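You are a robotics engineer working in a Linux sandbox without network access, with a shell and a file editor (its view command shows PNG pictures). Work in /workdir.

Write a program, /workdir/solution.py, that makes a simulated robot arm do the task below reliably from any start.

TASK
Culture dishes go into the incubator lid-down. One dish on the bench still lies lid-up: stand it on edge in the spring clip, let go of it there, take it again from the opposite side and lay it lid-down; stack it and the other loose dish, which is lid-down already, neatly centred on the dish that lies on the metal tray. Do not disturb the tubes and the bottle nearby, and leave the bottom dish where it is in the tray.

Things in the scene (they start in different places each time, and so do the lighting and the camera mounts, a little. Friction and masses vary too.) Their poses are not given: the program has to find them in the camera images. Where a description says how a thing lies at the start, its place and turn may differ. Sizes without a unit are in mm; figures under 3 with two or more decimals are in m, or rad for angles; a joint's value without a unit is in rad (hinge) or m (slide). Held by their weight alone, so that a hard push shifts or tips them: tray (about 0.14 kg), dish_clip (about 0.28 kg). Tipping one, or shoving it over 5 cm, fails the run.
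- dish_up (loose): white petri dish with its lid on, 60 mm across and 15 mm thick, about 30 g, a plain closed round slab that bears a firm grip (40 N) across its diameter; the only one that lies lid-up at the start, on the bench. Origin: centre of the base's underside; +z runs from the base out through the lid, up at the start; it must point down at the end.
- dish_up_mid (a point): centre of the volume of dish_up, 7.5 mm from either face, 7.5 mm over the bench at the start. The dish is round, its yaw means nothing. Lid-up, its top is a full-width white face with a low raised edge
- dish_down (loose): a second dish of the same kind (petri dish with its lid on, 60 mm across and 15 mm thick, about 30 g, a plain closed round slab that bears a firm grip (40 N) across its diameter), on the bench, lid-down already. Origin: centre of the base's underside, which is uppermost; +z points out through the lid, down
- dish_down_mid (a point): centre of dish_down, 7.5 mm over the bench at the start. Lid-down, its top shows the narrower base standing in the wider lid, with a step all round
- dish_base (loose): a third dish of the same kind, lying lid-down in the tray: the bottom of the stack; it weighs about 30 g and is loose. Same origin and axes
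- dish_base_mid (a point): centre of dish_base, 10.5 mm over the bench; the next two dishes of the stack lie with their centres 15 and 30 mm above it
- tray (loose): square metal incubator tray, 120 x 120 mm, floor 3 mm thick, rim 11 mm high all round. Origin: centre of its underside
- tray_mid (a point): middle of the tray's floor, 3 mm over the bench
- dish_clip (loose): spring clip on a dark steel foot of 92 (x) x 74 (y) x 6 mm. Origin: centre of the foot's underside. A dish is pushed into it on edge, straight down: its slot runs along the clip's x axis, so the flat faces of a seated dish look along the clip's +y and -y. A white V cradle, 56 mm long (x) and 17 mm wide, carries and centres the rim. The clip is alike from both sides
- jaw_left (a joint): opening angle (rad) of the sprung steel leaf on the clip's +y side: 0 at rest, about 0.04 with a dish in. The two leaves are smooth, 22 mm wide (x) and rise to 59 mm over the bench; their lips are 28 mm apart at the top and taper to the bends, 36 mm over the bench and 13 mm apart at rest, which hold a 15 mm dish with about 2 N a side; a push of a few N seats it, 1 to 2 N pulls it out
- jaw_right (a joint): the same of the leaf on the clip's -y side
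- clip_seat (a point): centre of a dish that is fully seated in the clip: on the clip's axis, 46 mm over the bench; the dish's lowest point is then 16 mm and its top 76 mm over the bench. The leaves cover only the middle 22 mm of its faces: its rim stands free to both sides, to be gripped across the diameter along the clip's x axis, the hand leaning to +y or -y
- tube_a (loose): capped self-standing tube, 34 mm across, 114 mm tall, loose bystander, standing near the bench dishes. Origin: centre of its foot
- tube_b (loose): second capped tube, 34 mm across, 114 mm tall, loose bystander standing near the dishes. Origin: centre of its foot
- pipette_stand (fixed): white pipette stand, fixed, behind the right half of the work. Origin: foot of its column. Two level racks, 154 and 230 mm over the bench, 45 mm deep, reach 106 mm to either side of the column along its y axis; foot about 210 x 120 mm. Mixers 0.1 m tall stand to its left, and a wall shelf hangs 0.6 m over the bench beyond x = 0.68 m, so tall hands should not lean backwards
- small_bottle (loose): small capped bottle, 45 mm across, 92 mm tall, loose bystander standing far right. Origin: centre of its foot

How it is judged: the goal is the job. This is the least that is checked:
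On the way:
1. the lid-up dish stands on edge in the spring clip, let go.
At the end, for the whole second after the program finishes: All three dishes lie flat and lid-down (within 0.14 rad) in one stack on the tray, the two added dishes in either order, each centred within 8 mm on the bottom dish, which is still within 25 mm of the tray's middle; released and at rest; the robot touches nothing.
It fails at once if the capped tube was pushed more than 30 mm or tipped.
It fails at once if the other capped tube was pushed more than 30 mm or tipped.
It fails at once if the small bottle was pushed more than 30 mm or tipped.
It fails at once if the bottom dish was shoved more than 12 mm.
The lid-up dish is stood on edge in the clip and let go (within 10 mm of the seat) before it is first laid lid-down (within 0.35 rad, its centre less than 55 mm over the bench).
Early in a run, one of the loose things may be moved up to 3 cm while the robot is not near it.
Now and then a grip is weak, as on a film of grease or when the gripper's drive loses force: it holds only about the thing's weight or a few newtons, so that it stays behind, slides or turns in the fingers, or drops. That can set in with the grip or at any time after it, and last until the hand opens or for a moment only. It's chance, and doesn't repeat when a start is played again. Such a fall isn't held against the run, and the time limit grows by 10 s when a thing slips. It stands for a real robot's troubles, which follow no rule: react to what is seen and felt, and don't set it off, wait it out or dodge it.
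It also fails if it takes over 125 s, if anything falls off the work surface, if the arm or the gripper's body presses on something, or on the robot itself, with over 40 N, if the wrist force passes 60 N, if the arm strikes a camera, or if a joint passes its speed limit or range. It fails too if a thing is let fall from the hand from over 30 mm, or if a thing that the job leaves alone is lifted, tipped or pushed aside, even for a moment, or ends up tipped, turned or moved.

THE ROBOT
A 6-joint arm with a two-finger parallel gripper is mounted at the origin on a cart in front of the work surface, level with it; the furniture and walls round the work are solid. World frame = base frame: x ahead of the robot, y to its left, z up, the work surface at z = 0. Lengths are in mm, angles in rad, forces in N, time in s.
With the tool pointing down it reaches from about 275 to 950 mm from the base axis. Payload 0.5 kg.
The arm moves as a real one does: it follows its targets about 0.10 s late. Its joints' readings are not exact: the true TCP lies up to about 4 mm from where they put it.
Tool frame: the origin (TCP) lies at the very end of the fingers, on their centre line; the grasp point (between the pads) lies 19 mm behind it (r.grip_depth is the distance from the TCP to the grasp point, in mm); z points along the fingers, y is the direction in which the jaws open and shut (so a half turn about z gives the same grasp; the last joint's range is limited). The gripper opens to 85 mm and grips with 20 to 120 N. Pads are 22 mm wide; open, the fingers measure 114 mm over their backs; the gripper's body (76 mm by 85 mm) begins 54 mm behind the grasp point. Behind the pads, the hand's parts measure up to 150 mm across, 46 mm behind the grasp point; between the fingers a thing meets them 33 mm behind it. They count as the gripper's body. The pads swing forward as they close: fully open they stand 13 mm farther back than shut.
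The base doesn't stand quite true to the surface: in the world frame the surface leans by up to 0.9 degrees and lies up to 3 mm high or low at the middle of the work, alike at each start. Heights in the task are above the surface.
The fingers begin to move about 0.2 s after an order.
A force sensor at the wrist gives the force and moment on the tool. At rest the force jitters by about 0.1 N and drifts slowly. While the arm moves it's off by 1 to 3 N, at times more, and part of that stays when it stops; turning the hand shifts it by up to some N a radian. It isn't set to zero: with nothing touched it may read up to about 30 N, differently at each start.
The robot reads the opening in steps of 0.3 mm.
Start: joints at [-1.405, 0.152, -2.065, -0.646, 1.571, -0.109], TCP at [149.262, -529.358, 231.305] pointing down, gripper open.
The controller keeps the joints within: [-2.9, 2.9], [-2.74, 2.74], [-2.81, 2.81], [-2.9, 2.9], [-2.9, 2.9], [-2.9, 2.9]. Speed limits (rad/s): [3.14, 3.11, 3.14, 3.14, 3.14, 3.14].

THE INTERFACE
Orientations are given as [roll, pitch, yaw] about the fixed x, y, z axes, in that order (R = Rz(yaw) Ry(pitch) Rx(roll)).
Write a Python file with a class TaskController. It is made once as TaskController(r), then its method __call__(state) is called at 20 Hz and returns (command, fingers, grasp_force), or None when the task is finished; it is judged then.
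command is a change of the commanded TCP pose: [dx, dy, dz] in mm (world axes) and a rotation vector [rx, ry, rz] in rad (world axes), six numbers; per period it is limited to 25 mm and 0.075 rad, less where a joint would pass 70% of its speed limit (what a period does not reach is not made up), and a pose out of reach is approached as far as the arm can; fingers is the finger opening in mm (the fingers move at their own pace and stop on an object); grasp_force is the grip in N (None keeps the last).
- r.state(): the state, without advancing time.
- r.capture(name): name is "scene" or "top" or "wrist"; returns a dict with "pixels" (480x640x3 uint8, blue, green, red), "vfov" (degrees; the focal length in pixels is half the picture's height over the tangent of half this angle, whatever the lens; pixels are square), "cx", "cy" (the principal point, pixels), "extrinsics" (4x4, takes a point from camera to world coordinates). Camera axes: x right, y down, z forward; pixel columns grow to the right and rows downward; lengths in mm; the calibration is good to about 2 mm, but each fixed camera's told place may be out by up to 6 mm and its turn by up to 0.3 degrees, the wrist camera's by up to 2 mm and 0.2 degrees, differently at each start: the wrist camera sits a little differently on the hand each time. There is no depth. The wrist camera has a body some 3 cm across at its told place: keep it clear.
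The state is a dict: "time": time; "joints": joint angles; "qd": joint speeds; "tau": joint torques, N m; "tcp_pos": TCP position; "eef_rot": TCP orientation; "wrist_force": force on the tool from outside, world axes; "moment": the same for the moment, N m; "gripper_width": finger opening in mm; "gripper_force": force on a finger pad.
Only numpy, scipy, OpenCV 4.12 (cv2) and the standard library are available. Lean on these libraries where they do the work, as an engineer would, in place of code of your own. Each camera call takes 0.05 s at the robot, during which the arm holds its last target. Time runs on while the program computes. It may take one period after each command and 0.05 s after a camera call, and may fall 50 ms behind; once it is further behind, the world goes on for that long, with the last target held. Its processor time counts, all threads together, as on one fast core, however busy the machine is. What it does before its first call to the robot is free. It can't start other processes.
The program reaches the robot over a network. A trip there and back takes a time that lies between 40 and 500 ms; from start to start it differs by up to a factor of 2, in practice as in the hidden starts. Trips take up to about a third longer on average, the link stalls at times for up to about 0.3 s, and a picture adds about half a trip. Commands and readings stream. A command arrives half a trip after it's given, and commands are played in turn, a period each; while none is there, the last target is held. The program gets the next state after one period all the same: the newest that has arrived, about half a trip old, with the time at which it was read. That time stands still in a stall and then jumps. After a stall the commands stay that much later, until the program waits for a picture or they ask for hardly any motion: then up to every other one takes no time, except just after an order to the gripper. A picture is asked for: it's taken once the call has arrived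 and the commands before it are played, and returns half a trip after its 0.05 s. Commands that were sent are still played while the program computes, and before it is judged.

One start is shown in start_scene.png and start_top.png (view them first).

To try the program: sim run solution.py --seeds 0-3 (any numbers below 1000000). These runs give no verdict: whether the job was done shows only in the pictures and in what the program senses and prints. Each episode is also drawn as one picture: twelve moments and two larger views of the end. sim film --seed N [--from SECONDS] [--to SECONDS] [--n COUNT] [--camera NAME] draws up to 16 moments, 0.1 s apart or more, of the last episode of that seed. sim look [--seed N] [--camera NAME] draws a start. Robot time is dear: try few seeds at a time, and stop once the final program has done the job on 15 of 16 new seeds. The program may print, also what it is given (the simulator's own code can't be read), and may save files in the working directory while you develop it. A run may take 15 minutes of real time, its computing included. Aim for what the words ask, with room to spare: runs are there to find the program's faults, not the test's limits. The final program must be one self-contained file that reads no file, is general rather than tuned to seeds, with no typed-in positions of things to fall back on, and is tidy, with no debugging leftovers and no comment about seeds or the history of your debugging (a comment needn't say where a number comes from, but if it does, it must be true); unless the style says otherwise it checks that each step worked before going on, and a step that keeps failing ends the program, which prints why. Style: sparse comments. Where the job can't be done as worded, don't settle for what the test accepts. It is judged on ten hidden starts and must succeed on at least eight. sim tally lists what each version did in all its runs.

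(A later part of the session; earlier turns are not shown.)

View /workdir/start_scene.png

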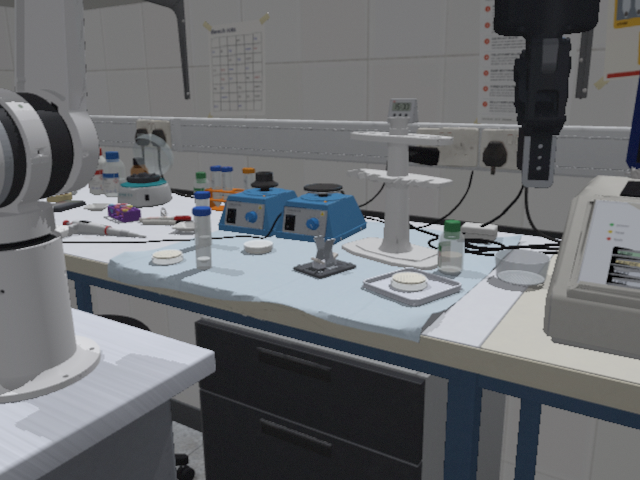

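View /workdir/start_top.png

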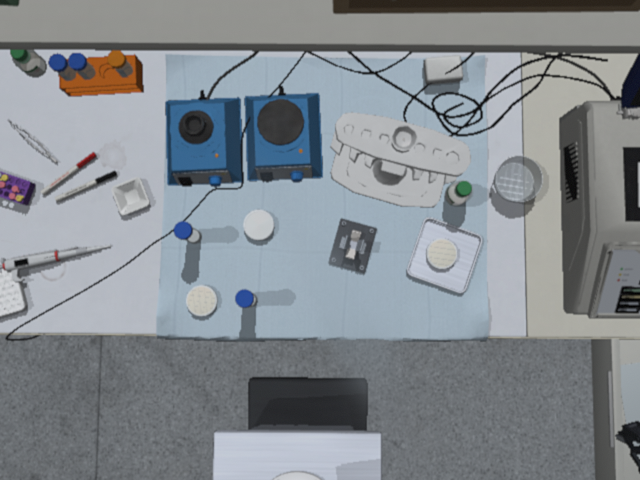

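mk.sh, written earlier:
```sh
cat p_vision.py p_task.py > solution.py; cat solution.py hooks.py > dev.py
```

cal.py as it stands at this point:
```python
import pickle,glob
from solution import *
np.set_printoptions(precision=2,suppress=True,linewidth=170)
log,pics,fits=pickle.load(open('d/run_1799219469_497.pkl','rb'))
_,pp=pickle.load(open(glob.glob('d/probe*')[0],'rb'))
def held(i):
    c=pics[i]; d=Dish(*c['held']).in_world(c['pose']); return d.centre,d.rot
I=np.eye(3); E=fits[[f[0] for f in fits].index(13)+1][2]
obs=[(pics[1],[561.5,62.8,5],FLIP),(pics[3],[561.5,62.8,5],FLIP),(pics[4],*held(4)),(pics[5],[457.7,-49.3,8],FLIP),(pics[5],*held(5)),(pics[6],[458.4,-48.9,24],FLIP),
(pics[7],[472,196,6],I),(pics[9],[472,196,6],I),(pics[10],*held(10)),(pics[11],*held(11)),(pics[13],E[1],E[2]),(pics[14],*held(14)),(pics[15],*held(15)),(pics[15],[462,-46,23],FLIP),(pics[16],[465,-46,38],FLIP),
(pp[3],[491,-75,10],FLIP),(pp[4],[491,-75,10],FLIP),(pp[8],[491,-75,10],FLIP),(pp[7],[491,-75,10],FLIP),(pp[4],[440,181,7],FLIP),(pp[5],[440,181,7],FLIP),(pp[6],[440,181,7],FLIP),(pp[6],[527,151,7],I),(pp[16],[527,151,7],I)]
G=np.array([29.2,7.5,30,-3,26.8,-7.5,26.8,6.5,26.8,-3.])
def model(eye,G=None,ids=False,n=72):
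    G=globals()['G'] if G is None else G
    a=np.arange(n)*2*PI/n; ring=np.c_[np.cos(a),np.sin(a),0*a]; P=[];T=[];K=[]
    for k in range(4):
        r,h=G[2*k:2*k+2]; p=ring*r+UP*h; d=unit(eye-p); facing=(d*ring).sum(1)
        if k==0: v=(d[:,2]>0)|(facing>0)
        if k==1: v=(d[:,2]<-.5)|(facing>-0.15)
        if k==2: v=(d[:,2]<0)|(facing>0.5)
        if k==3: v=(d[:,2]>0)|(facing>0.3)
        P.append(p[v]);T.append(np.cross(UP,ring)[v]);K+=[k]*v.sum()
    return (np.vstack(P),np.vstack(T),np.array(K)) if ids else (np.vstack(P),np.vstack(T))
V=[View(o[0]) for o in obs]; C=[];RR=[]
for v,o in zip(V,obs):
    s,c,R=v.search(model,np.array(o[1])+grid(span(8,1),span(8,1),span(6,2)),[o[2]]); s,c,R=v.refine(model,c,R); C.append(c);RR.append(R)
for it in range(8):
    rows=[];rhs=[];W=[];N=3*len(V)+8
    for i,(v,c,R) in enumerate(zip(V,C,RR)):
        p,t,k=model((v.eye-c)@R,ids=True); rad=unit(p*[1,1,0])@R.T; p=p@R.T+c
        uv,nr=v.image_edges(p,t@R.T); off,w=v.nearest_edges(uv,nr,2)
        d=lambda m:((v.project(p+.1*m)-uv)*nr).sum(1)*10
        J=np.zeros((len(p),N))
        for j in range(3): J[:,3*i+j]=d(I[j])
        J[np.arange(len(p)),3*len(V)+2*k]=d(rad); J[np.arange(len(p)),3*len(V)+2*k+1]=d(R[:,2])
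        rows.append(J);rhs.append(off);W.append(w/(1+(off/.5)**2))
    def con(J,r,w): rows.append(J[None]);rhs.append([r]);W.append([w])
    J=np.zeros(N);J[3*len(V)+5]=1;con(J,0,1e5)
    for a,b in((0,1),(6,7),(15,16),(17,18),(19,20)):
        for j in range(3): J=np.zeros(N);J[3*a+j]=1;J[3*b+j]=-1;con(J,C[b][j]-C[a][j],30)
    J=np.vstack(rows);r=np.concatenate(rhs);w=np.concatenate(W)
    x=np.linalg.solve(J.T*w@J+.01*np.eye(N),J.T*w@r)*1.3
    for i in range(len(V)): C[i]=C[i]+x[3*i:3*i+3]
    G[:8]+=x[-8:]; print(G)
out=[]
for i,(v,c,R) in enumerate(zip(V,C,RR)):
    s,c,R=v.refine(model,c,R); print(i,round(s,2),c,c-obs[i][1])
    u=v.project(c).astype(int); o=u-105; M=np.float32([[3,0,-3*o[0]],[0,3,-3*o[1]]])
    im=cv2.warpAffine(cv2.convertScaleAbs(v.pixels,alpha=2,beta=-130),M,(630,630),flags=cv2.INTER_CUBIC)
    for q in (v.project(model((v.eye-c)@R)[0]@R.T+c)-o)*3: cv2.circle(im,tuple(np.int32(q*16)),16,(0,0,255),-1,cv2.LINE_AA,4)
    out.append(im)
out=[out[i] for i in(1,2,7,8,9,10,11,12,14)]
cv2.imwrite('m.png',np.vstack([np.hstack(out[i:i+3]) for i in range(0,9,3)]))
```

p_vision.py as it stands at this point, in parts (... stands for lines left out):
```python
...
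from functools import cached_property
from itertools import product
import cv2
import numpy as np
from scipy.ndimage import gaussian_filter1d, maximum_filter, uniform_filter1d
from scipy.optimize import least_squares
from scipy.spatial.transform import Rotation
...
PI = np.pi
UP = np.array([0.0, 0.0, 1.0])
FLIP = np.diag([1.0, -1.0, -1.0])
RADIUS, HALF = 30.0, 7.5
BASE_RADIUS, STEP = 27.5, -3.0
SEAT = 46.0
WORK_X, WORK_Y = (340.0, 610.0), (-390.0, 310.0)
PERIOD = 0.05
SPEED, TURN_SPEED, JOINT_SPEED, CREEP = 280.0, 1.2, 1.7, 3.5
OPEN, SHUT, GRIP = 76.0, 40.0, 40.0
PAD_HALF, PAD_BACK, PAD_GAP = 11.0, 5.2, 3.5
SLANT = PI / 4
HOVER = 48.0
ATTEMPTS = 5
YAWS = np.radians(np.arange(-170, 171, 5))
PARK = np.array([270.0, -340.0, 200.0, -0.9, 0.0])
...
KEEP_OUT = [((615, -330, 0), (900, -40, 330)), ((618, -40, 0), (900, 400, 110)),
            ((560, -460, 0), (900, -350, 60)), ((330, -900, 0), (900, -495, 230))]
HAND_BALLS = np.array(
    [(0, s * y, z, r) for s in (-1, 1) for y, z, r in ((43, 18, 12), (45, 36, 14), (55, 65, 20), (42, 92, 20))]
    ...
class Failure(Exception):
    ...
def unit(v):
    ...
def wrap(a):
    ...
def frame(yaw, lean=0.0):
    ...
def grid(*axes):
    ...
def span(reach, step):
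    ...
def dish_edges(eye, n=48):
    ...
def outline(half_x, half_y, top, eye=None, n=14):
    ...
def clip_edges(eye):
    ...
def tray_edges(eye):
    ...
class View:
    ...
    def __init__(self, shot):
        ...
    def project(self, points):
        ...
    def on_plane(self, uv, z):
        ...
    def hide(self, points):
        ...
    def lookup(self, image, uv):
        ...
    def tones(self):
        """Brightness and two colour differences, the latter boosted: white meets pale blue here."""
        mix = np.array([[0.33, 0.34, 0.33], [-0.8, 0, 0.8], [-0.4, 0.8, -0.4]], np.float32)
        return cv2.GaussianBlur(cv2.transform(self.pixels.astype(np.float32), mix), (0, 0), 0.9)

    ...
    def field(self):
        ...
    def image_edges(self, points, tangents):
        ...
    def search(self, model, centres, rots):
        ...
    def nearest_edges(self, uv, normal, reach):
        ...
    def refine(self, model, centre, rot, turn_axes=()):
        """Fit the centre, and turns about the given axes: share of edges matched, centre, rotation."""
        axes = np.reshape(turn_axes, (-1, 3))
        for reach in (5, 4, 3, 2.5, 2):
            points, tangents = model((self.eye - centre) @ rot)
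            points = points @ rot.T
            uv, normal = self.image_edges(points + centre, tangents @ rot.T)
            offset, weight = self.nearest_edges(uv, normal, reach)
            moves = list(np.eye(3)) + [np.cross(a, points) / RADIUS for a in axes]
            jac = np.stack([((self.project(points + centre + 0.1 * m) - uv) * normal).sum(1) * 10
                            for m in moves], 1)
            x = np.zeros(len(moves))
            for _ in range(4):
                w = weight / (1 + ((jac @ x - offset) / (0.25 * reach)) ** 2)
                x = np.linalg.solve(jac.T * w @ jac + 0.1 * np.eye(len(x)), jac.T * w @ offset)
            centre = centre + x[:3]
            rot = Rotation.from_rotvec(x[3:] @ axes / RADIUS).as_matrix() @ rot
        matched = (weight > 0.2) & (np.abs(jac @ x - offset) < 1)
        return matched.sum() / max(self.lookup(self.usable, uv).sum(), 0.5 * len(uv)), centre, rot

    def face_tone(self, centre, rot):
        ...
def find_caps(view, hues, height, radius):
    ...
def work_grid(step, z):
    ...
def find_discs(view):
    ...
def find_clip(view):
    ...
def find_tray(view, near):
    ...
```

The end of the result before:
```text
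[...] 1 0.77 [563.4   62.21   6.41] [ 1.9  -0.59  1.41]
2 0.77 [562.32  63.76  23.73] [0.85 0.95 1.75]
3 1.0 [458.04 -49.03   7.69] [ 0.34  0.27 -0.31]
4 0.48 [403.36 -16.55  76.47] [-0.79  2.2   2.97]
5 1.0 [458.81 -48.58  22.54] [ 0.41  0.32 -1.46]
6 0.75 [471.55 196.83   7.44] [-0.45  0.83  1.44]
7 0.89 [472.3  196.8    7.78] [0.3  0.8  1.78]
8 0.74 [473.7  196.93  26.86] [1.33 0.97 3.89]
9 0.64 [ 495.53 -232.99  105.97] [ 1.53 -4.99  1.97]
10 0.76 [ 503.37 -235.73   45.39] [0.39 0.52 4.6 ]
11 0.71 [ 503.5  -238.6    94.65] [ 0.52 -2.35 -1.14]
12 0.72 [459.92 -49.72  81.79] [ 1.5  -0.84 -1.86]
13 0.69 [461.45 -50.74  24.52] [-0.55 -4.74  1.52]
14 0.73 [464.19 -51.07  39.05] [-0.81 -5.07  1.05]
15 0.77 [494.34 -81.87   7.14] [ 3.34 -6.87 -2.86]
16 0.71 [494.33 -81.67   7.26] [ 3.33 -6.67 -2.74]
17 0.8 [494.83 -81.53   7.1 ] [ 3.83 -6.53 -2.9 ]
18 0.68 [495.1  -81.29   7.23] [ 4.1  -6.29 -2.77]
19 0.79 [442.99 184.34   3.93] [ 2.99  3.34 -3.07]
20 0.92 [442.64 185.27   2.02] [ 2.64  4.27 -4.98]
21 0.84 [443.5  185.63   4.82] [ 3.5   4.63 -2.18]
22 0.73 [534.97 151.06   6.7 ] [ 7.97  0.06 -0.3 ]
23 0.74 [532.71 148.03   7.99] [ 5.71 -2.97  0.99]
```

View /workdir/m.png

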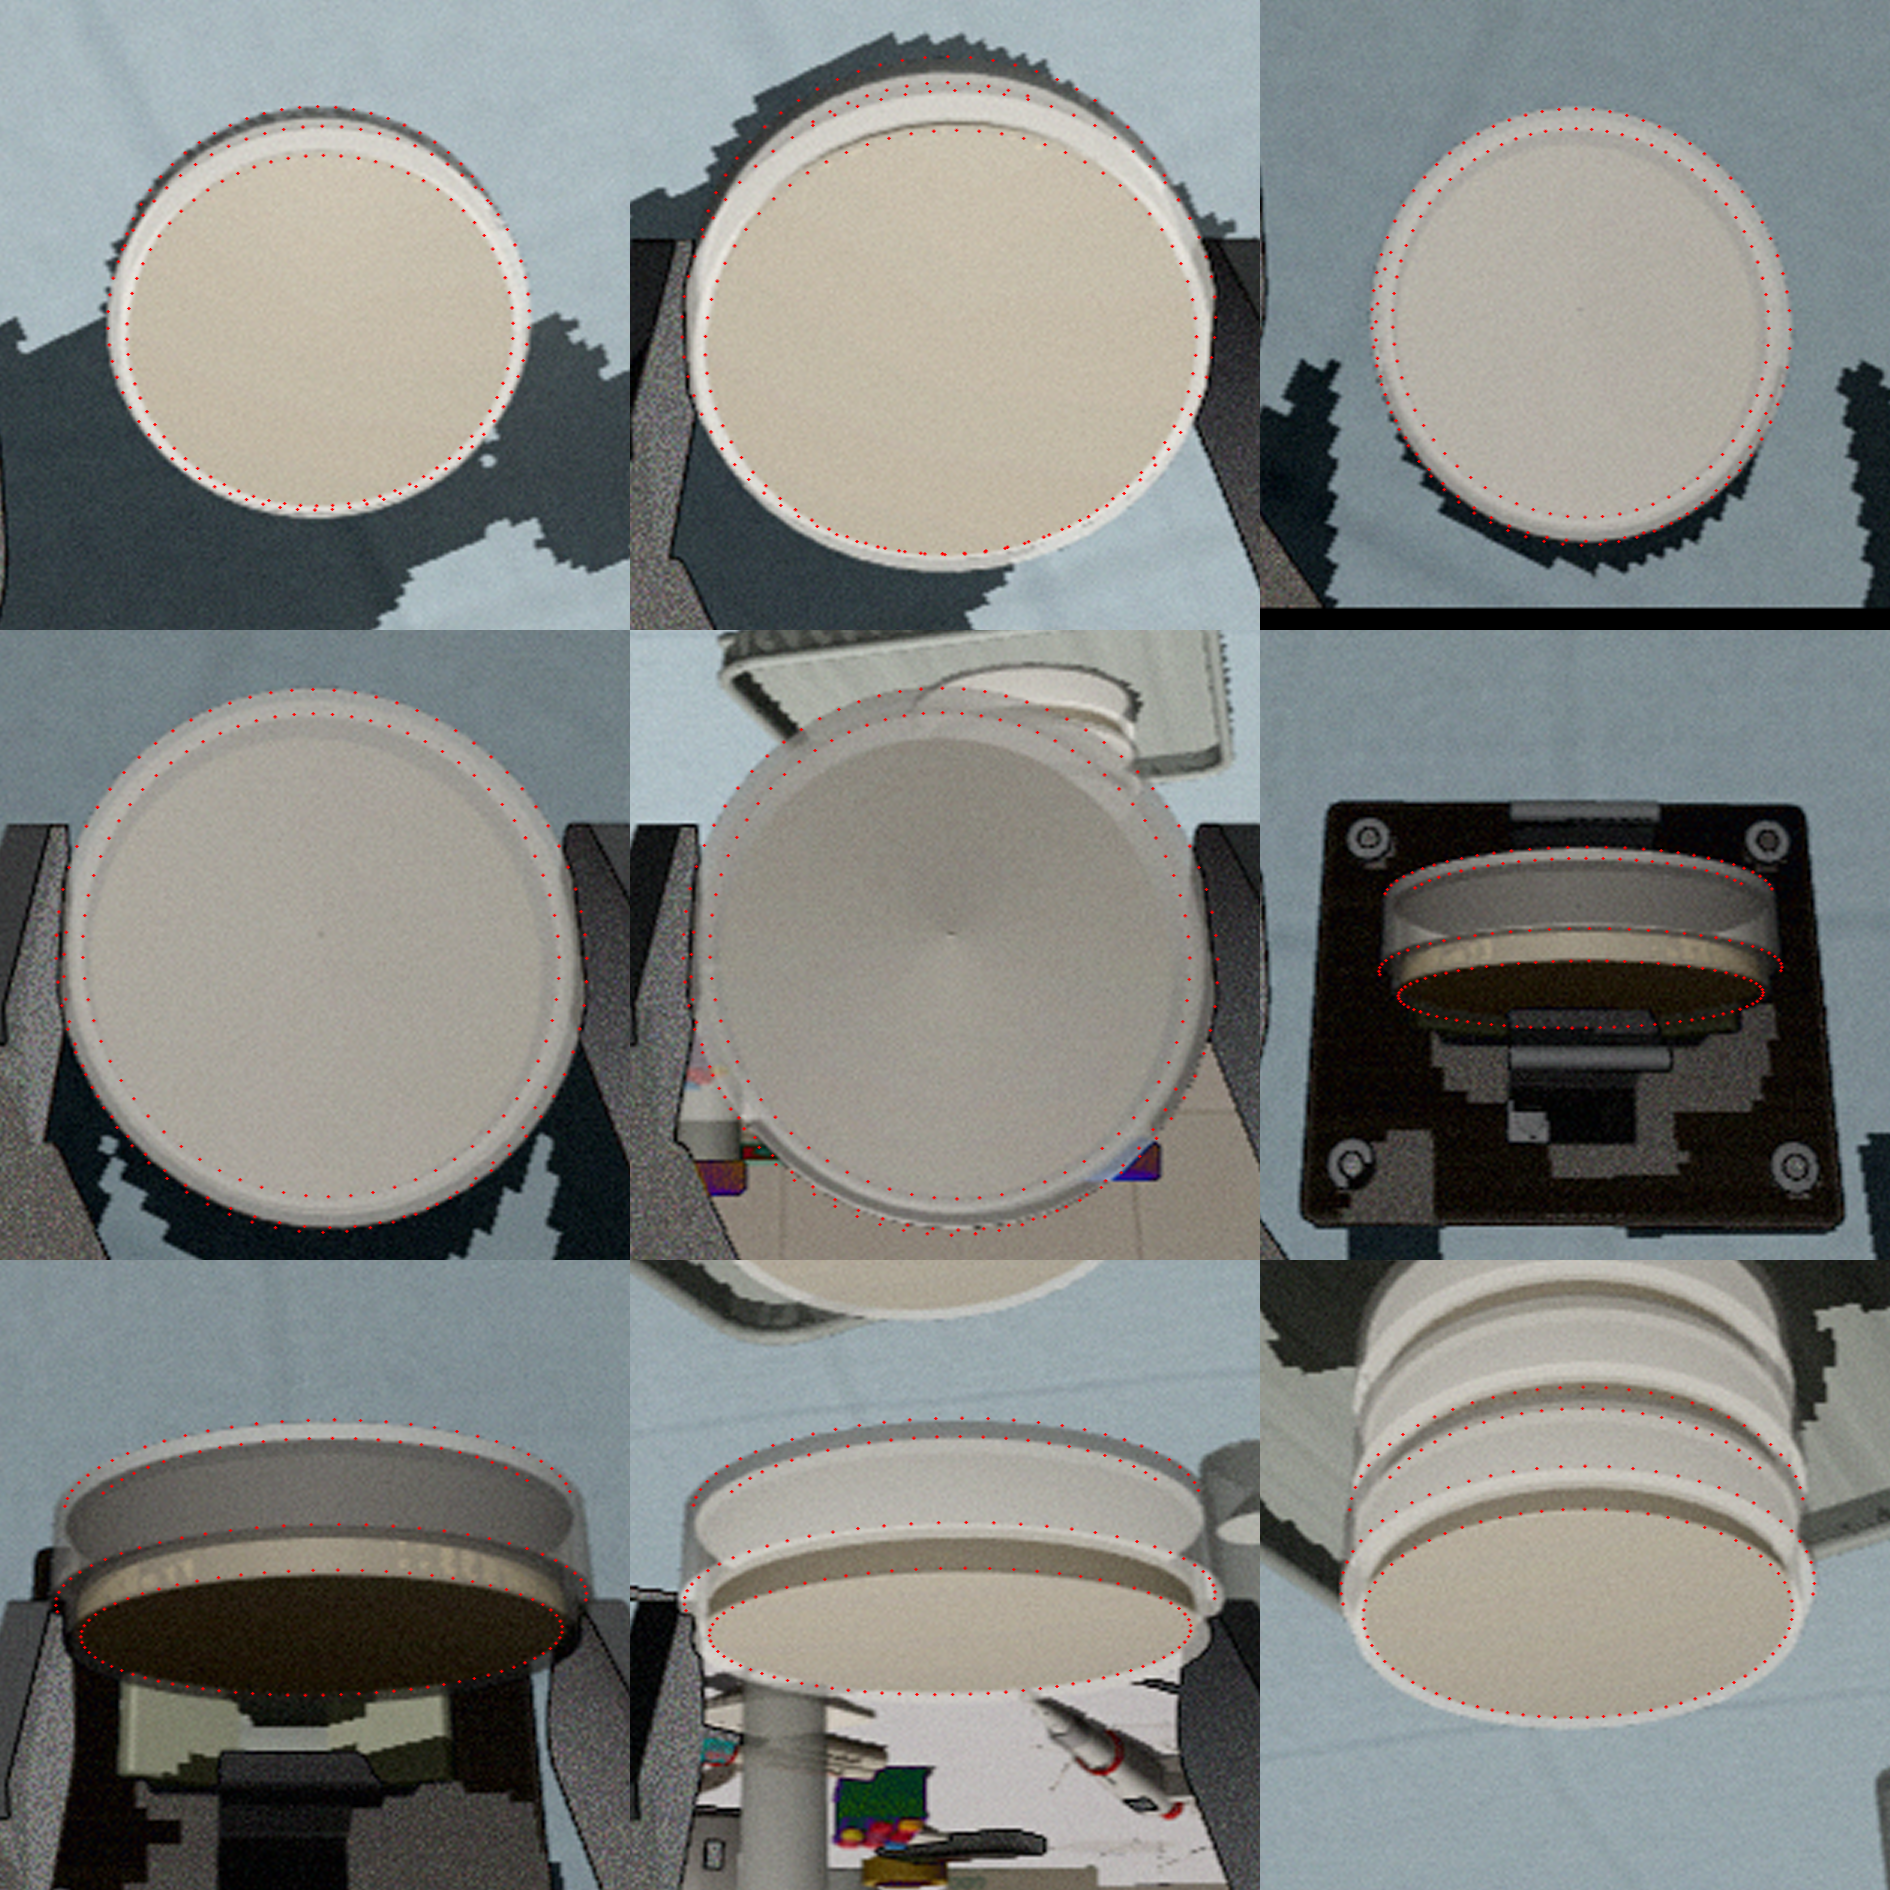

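```bash
cd /workdir; python3 - <<'E'
s=open('cal.py').read()
s=s.replace("G=np.array([29.2,7.5,30,-3,26.8,-7.5,26.8,6.5,26.8,-3.])","G=np.array([29.2,7.5,30,-3,26.7,-7,27.2,6.5,28.2,-7.5,26.7,-2.])")
s=s.replace("range(4):\n        r,h","range(6):\n        r,h").replace("+8\n","+12\n").replace("G[:8]+=x[-8:]","G+=x[-12:]").replace("J[3*len(V)+5]=1","J[3*len(V)+9]=1")
s=s.replace("""        if k==1: v=(d[:,2]<-.5)|(facing>-0.15)""","""        if k==1: v=(facing>-0.1)|(abs(d[:,2])>.97)
        if k==4: v=(d[:,2]<0)&(facing<0)
        if k==5: v=np.where(d[:,2]>0,facing<0,(facing>.5))""").replace("if k==3: v=(d[:,2]>0)|(facing>0.3)","if k==3: v=(d[:,2]>0)|((facing>0.3)&(d[:,2]>-.6))").replace("(facing>0.5)\n","(facing>0.7)\n")
s=s.replace("s,c,R=v.refine(model,c,R); C","s,c,R=v.refine(model,c,R,[R[:,1]] if len(C) in (2,4,8,9,11,12) else []); C").replace("range(8):\n    rows","range(12):\n    rows").replace("(19,20))","(19,20))[:5]").replace("x=np.linalg","J0=np.zeros(N);J0[3*len(V)+1]=1;J=np.vstack([J,J0]);r=np.r_[r,0];w=np.r_[w,1e3]\n    x=np.linalg")
s=s.replace("alpha=2,beta=-130","alpha=1.4,beta=0").replace("(1,2,7,8,9,10,11,12,14)","(1,4,7,8,9,10,11,12,14)")
open('cal.py','w').write(s)
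E
python3 cal.py
```

View /workdir/m.png

```text
[29.18  7.51 29.93 -3.14 26.76 -6.86 27.33  6.44 28.29 -7.5  26.64 -1.96]
[29.21  7.51 29.92 -3.19 26.79 -6.8  27.6   6.35 28.36 -7.5  26.64 -1.95]
[29.21  7.5  29.89 -3.2  26.8  -6.74 27.78  6.3  28.38 -7.5  26.59 -1.94]
[29.24  7.5  29.88 -3.2  26.82 -6.68 27.93  6.26 28.39 -7.5  26.54 -1.94]
[29.28  7.49 29.87 -3.21 26.83 -6.63 28.03  6.24 28.38 -7.5  26.48 -1.92]
[29.32  7.48 29.87 -3.22 26.84 -6.58 28.12  6.21 28.37 -7.5  26.4  -1.9 ]
[29.36  7.47 29.87 -3.22 26.84 -6.54 28.18  6.19 28.36 -7.5  26.34 -1.87]
[29.4   7.45 29.87 -3.22 26.85 -6.51 28.24  6.17 28.35 -7.5  26.33 -1.86]
[29.44  7.44 29.87 -3.23 26.85 -6.49 28.29  6.14 28.33 -7.5  26.36 -1.86]
[29.48  7.42 29.86 -3.24 26.85 -6.47 28.34  6.12 28.32 -7.5  26.39 -1.87]
[29.52  7.4  29.86 -3.23 26.85 -6.45 28.4   6.1  28.32 -7.5  26.43 -1.87]
[29.56  7.38 29.86 -3.23 26.85 -6.44 28.44  6.08 28.31 -7.5  26.46 -1.88]
0 0.89 [562.9   62.64   5.43] [ 1.4  -0.16  0.43]
1 0.85 [562.99  62.32   6.42] [ 1.49 -0.48  1.42]
2 0.81 [561.78  63.95  23.74] [0.32 1.13 1.76]
3 0.93 [457.86 -49.05   7.99] [ 0.16  0.25 -0.01]
4 0.79 [404.18 -16.6   75.09] [0.02 2.16 1.59]
5 0.83 [458.63 -48.61  22.85] [ 0.23  0.29 -1.15]
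6 0.6 [471.46 197.27  14.07] [-0.54  1.27  8.07]
7 0.76 [472.34 196.41   5.85] [ 0.34  0.41 -0.15]
8 0.82 [473.74 196.61  25.35] [1.37 0.65 2.38]
9 0.73 [ 495.26 -230.57  105.25] [ 1.26 -2.57  1.25]
10 0.7 [ 503.67 -234.18   48.26] [0.69 2.07 7.47]
11 0.84 [ 503.49 -237.41   95.77] [ 0.52 -1.16 -0.02]
12 0.82 [459.49 -50.86  83.02] [ 1.07 -1.97 -0.63]
13 0.78 [461.72 -49.45  24.73] [-0.28 -3.45  1.73]
14 0.79 [464.35 -50.19  39.62] [-0.65 -4.19  1.62]
15 0.62 [494.82 -81.32   0.05] [ 3.82 -6.32 -9.95]
16 0.66 [495.06 -83.69  -2.97] [  4.06  -8.69 -12.97]
17 0.76 [495.1  -81.59   7.51] [ 4.1  -6.59 -2.49]
18 0.54 [495.7  -82.22   3.59] [ 4.7  -7.22 -6.41]
19 0.7 [442.73 187.57  -3.27] [  2.73   6.57 -10.27]
20 0.68 [442.62 185.32   2.5 ] [ 2.62  4.32 -4.5 ]
21 0.79 [443.62 185.34   4.71] [ 3.62  4.34 -2.29]
22 0.56 [537.99 148.59  -2.67] [10.99 -2.41 -9.67]
23 0.74 [533.36 149.14   7.19] [ 6.36 -1.86  0.19]
```

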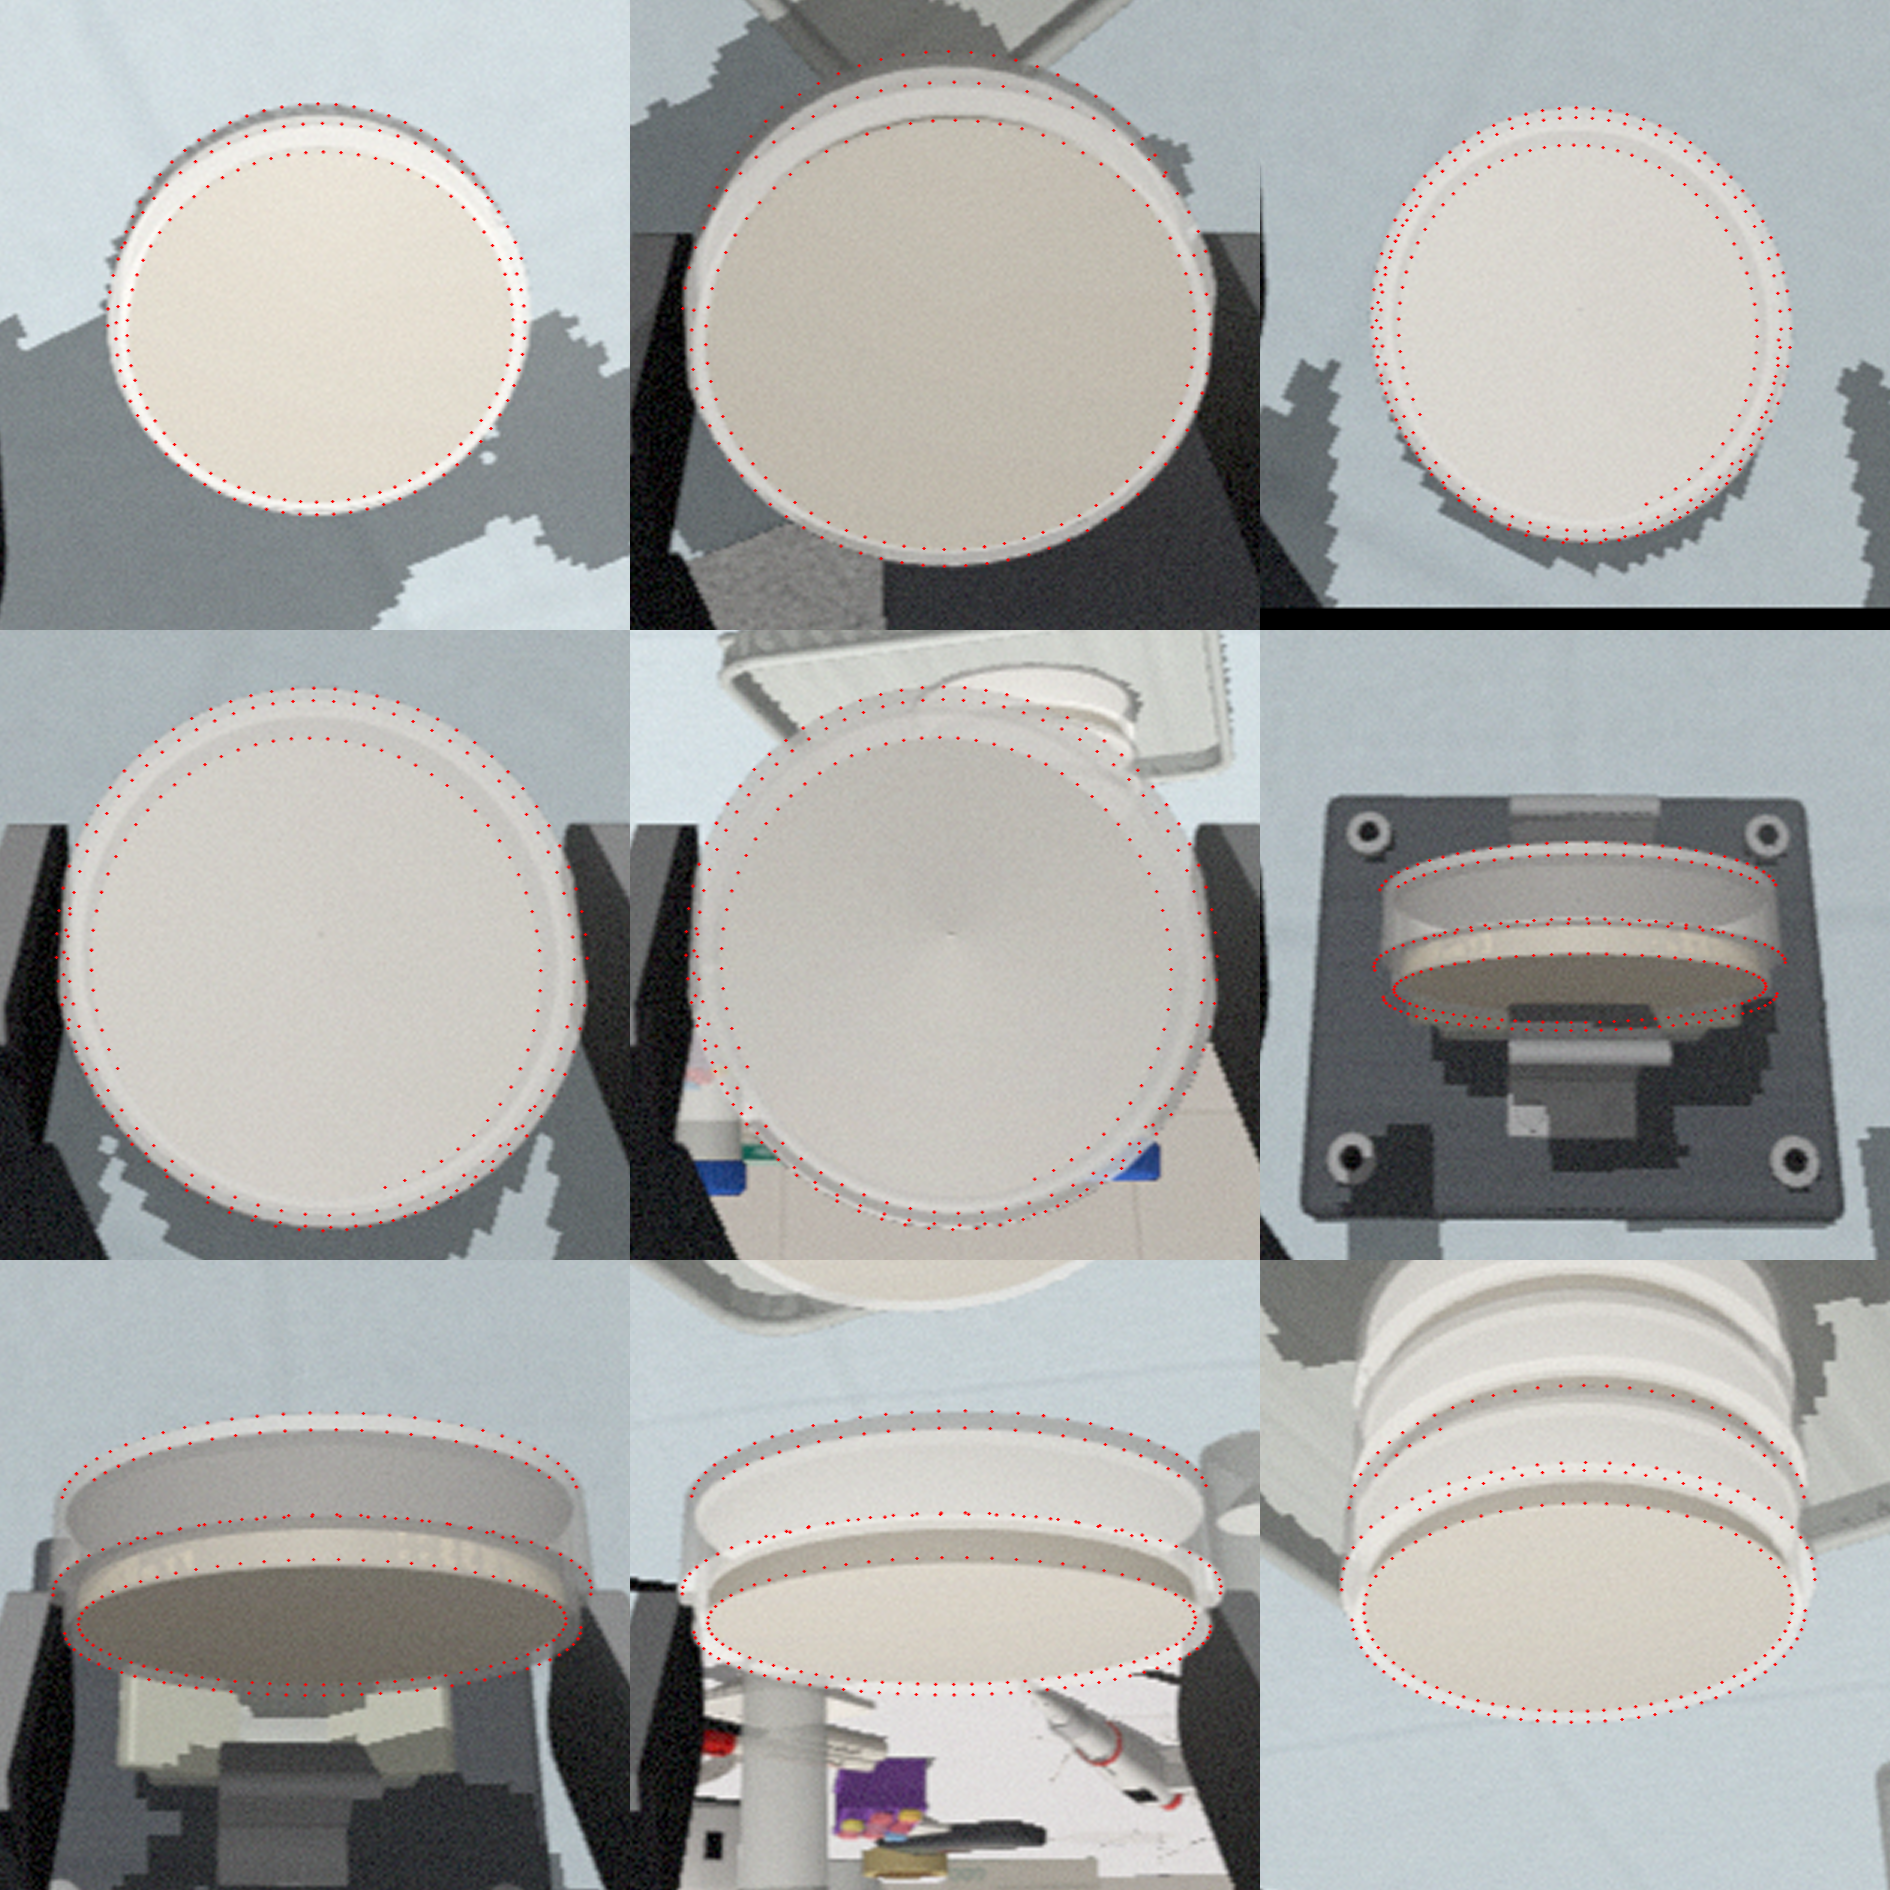

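```bash
cd /workdir; python3 - <<'E'
s=open('cal.py').read()
a=s.index("G=np.array([29.2"); b=s.index("V=[View")
s=s[:a]+'''G=np.array([29.3,7.5, 29.9,-3.2, 26.8,-7.0, 28.3,6.1, 28.3,-7.5, 26.4,-1.9, 26.4,6.3, 28.3,-3.2])
def model(eye,G=None,ids=False,n=72):
    G=globals()['G'] if G is None else G
    a=np.arange(n)*2*PI/n; ring=np.c_[np.cos(a),np.sin(a),0*a]; P=[];T=[];K=[]
    d=unit(eye-30*ring); f=(d*ring).sum(1); z=d[:,2]
    vis=[((z>0)&(f<0.1))|(f>.3), np.where(z>0,f>.1,f>-.15), z<0, (z<0)&(f>.4), (z<0)&(f<-.15), (z>0)&(f<-.15), z>0.5, (z<0)&(f>.6)]
    for k,v in enumerate(vis):
        r,h=G[2*k:2*k+2]; p=ring*r+UP*h
        P.append(p[v]);T.append(np.cross(UP,ring)[v]);K+=[k]*v.sum()
    return (np.vstack(P),np.vstack(T),np.array(K)) if ids else (np.vstack(P),np.vstack(T))
'''+s[b:]
s=s.replace("+12\n","+16\n").replace("x[-12:]","x[-16:]").replace("nearest_edges(uv,nr,2)","nearest_edges(uv,nr,1.5)").replace("W.append(w/(1+(off/.5)**2))","W.append(w/(1+(off/.5)**2)*(1 if np.linalg.norm(c-v.eye)<230 else .03))")
s=s.replace("    for a,b in((0,1)","    J=np.zeros(N);J[3*len(V)+4]=1;con(J,0,1e5)\n    for a,b in()and((0,1)").replace("x=np.linalg.solve(J.T*w@J+.01*np.eye(N)","x=np.linalg.solve(J.T*w@J+np.diag([.01]*(N-16)+[20]*16)")
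open('cal.py','w').write(s)
s=open('p_vision.py').read().replace("(5, 4, 3, 2.5, 2)","(3, 2.5, 2, 1.5, 1.5, 1.5)").replace("(0, 0), 0.9)","(0, 0), 0.8)")
open('p_vision.py','w').write(s)
E
sh mk.sh; python3 cal.py
```

View /workdir/m.png

```text
[29.27  7.5  29.9  -3.24 26.8  -6.86 28.36  6.09 28.41 -7.5  26.32 -1.94 26.39  5.97 28.26 -3.21]
[29.23  7.49 29.88 -3.24 26.8  -6.78 28.38  6.07 28.43 -7.5  26.26 -1.98 26.39  5.69 28.23 -3.26]
[29.2   7.48 29.87 -3.24 26.8  -6.71 28.37  6.05 28.43 -7.5  26.23 -2.02 26.4   5.48 28.22 -3.36]
[29.17  7.48 29.86 -3.24 26.8  -6.65 28.37  6.04 28.4  -7.5  26.22 -2.05 26.41  5.32 28.24 -3.43]
[29.16  7.47 29.85 -3.23 26.8  -6.59 28.37  6.03 28.38 -7.5  26.21 -2.09 26.42  5.21 28.28 -3.44]
[29.16  7.45 29.84 -3.23 26.8  -6.54 28.36  6.02 28.35 -7.5  26.21 -2.12 26.43  5.12 28.3  -3.45]
[29.15  7.44 29.83 -3.24 26.8  -6.51 28.35  6.01 28.33 -7.5  26.2  -2.16 26.43  5.06 28.32 -3.45]
[29.15  7.43 29.82 -3.25 26.8  -6.49 28.34  6.   28.32 -7.5  26.21 -2.19 26.43  5.01 28.32 -3.44]
[29.15  7.41 29.82 -3.27 26.8  -6.48 28.33  6.   28.31 -7.5  26.21 -2.21 26.44  4.97 28.32 -3.44]
[29.16  7.4  29.81 -3.28 26.8  -6.47 28.33  5.99 28.31 -7.5  26.22 -2.24 26.45  4.94 28.3  -3.44]
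[29.17  7.39 29.81 -3.29 26.8  -6.47 28.32  5.99 28.31 -7.5  26.23 -2.27 26.46  4.92 28.28 -3.43]
[29.18  7.37 29.81 -3.29 26.8  -6.47 28.32  5.98 28.31 -7.5  26.24 -2.3  26.47  4.89 28.26 -3.43]
0 0.99 [562.94  62.63   5.61] [ 1.44 -0.17  0.61]
1 0.88 [563.03  62.32   6.56] [ 1.53 -0.48  1.56]
2 0.84 [562.01  63.87  23.95] [0.54 1.06 1.97]
3 0.95 [457.92 -49.04   8.38] [0.22 0.26 0.38]
4 0.83 [404.46 -16.71  75.37] [0.31 2.05 1.87]
5 0.92 [458.69 -48.58  23.15] [ 0.29  0.32 -0.85]
6 0.93 [471.47 197.28   9.34] [-0.53  1.28  3.34]
7 1.0 [472.3  196.97   8.6 ] [0.3  0.97 2.6 ]
8 0.96 [473.69 197.09  27.32] [1.32 1.12 4.35]
9 0.64 [ 495.47 -230.45  104.66] [ 1.47 -2.45  0.66]
10 0.77 [ 503.69 -234.02   49.39] [0.71 2.23 8.6 ]
11 0.76 [ 503.53 -237.43   95.97] [ 0.55 -1.18  0.18]
12 0.84 [459.42 -51.25  83.06] [ 1.   -2.36 -0.59]
13 0.84 [461.65 -49.6   24.84] [-0.35 -3.6   1.84]
14 0.83 [464.29 -50.51  39.77] [-0.71 -4.51  1.77]
15 0.83 [494.5  -81.36   6.15] [ 3.5  -6.36 -3.85]
16 0.75 [494.49 -81.94   7.36] [ 3.49 -6.94 -2.64]
17 0.81 [495.09 -81.61   7.7 ] [ 4.09 -6.61 -2.3 ]
18 0.58 [494.99 -81.58   4.85] [ 3.99 -6.58 -5.15]
19 0.75 [442.78 187.    -2.36] [ 2.78  6.   -9.36]
20 0.94 [442.63 185.28   2.09] [ 2.63  4.28 -4.91]
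21 0.9 [443.61 185.42   5.06] [ 3.61  4.42 -1.94]
22 0.8 [533.22 152.39  10.83] [6.22 1.39 3.83]
23 0.89 [530.96 145.16  12.12] [ 3.96 -5.84  5.12]
```

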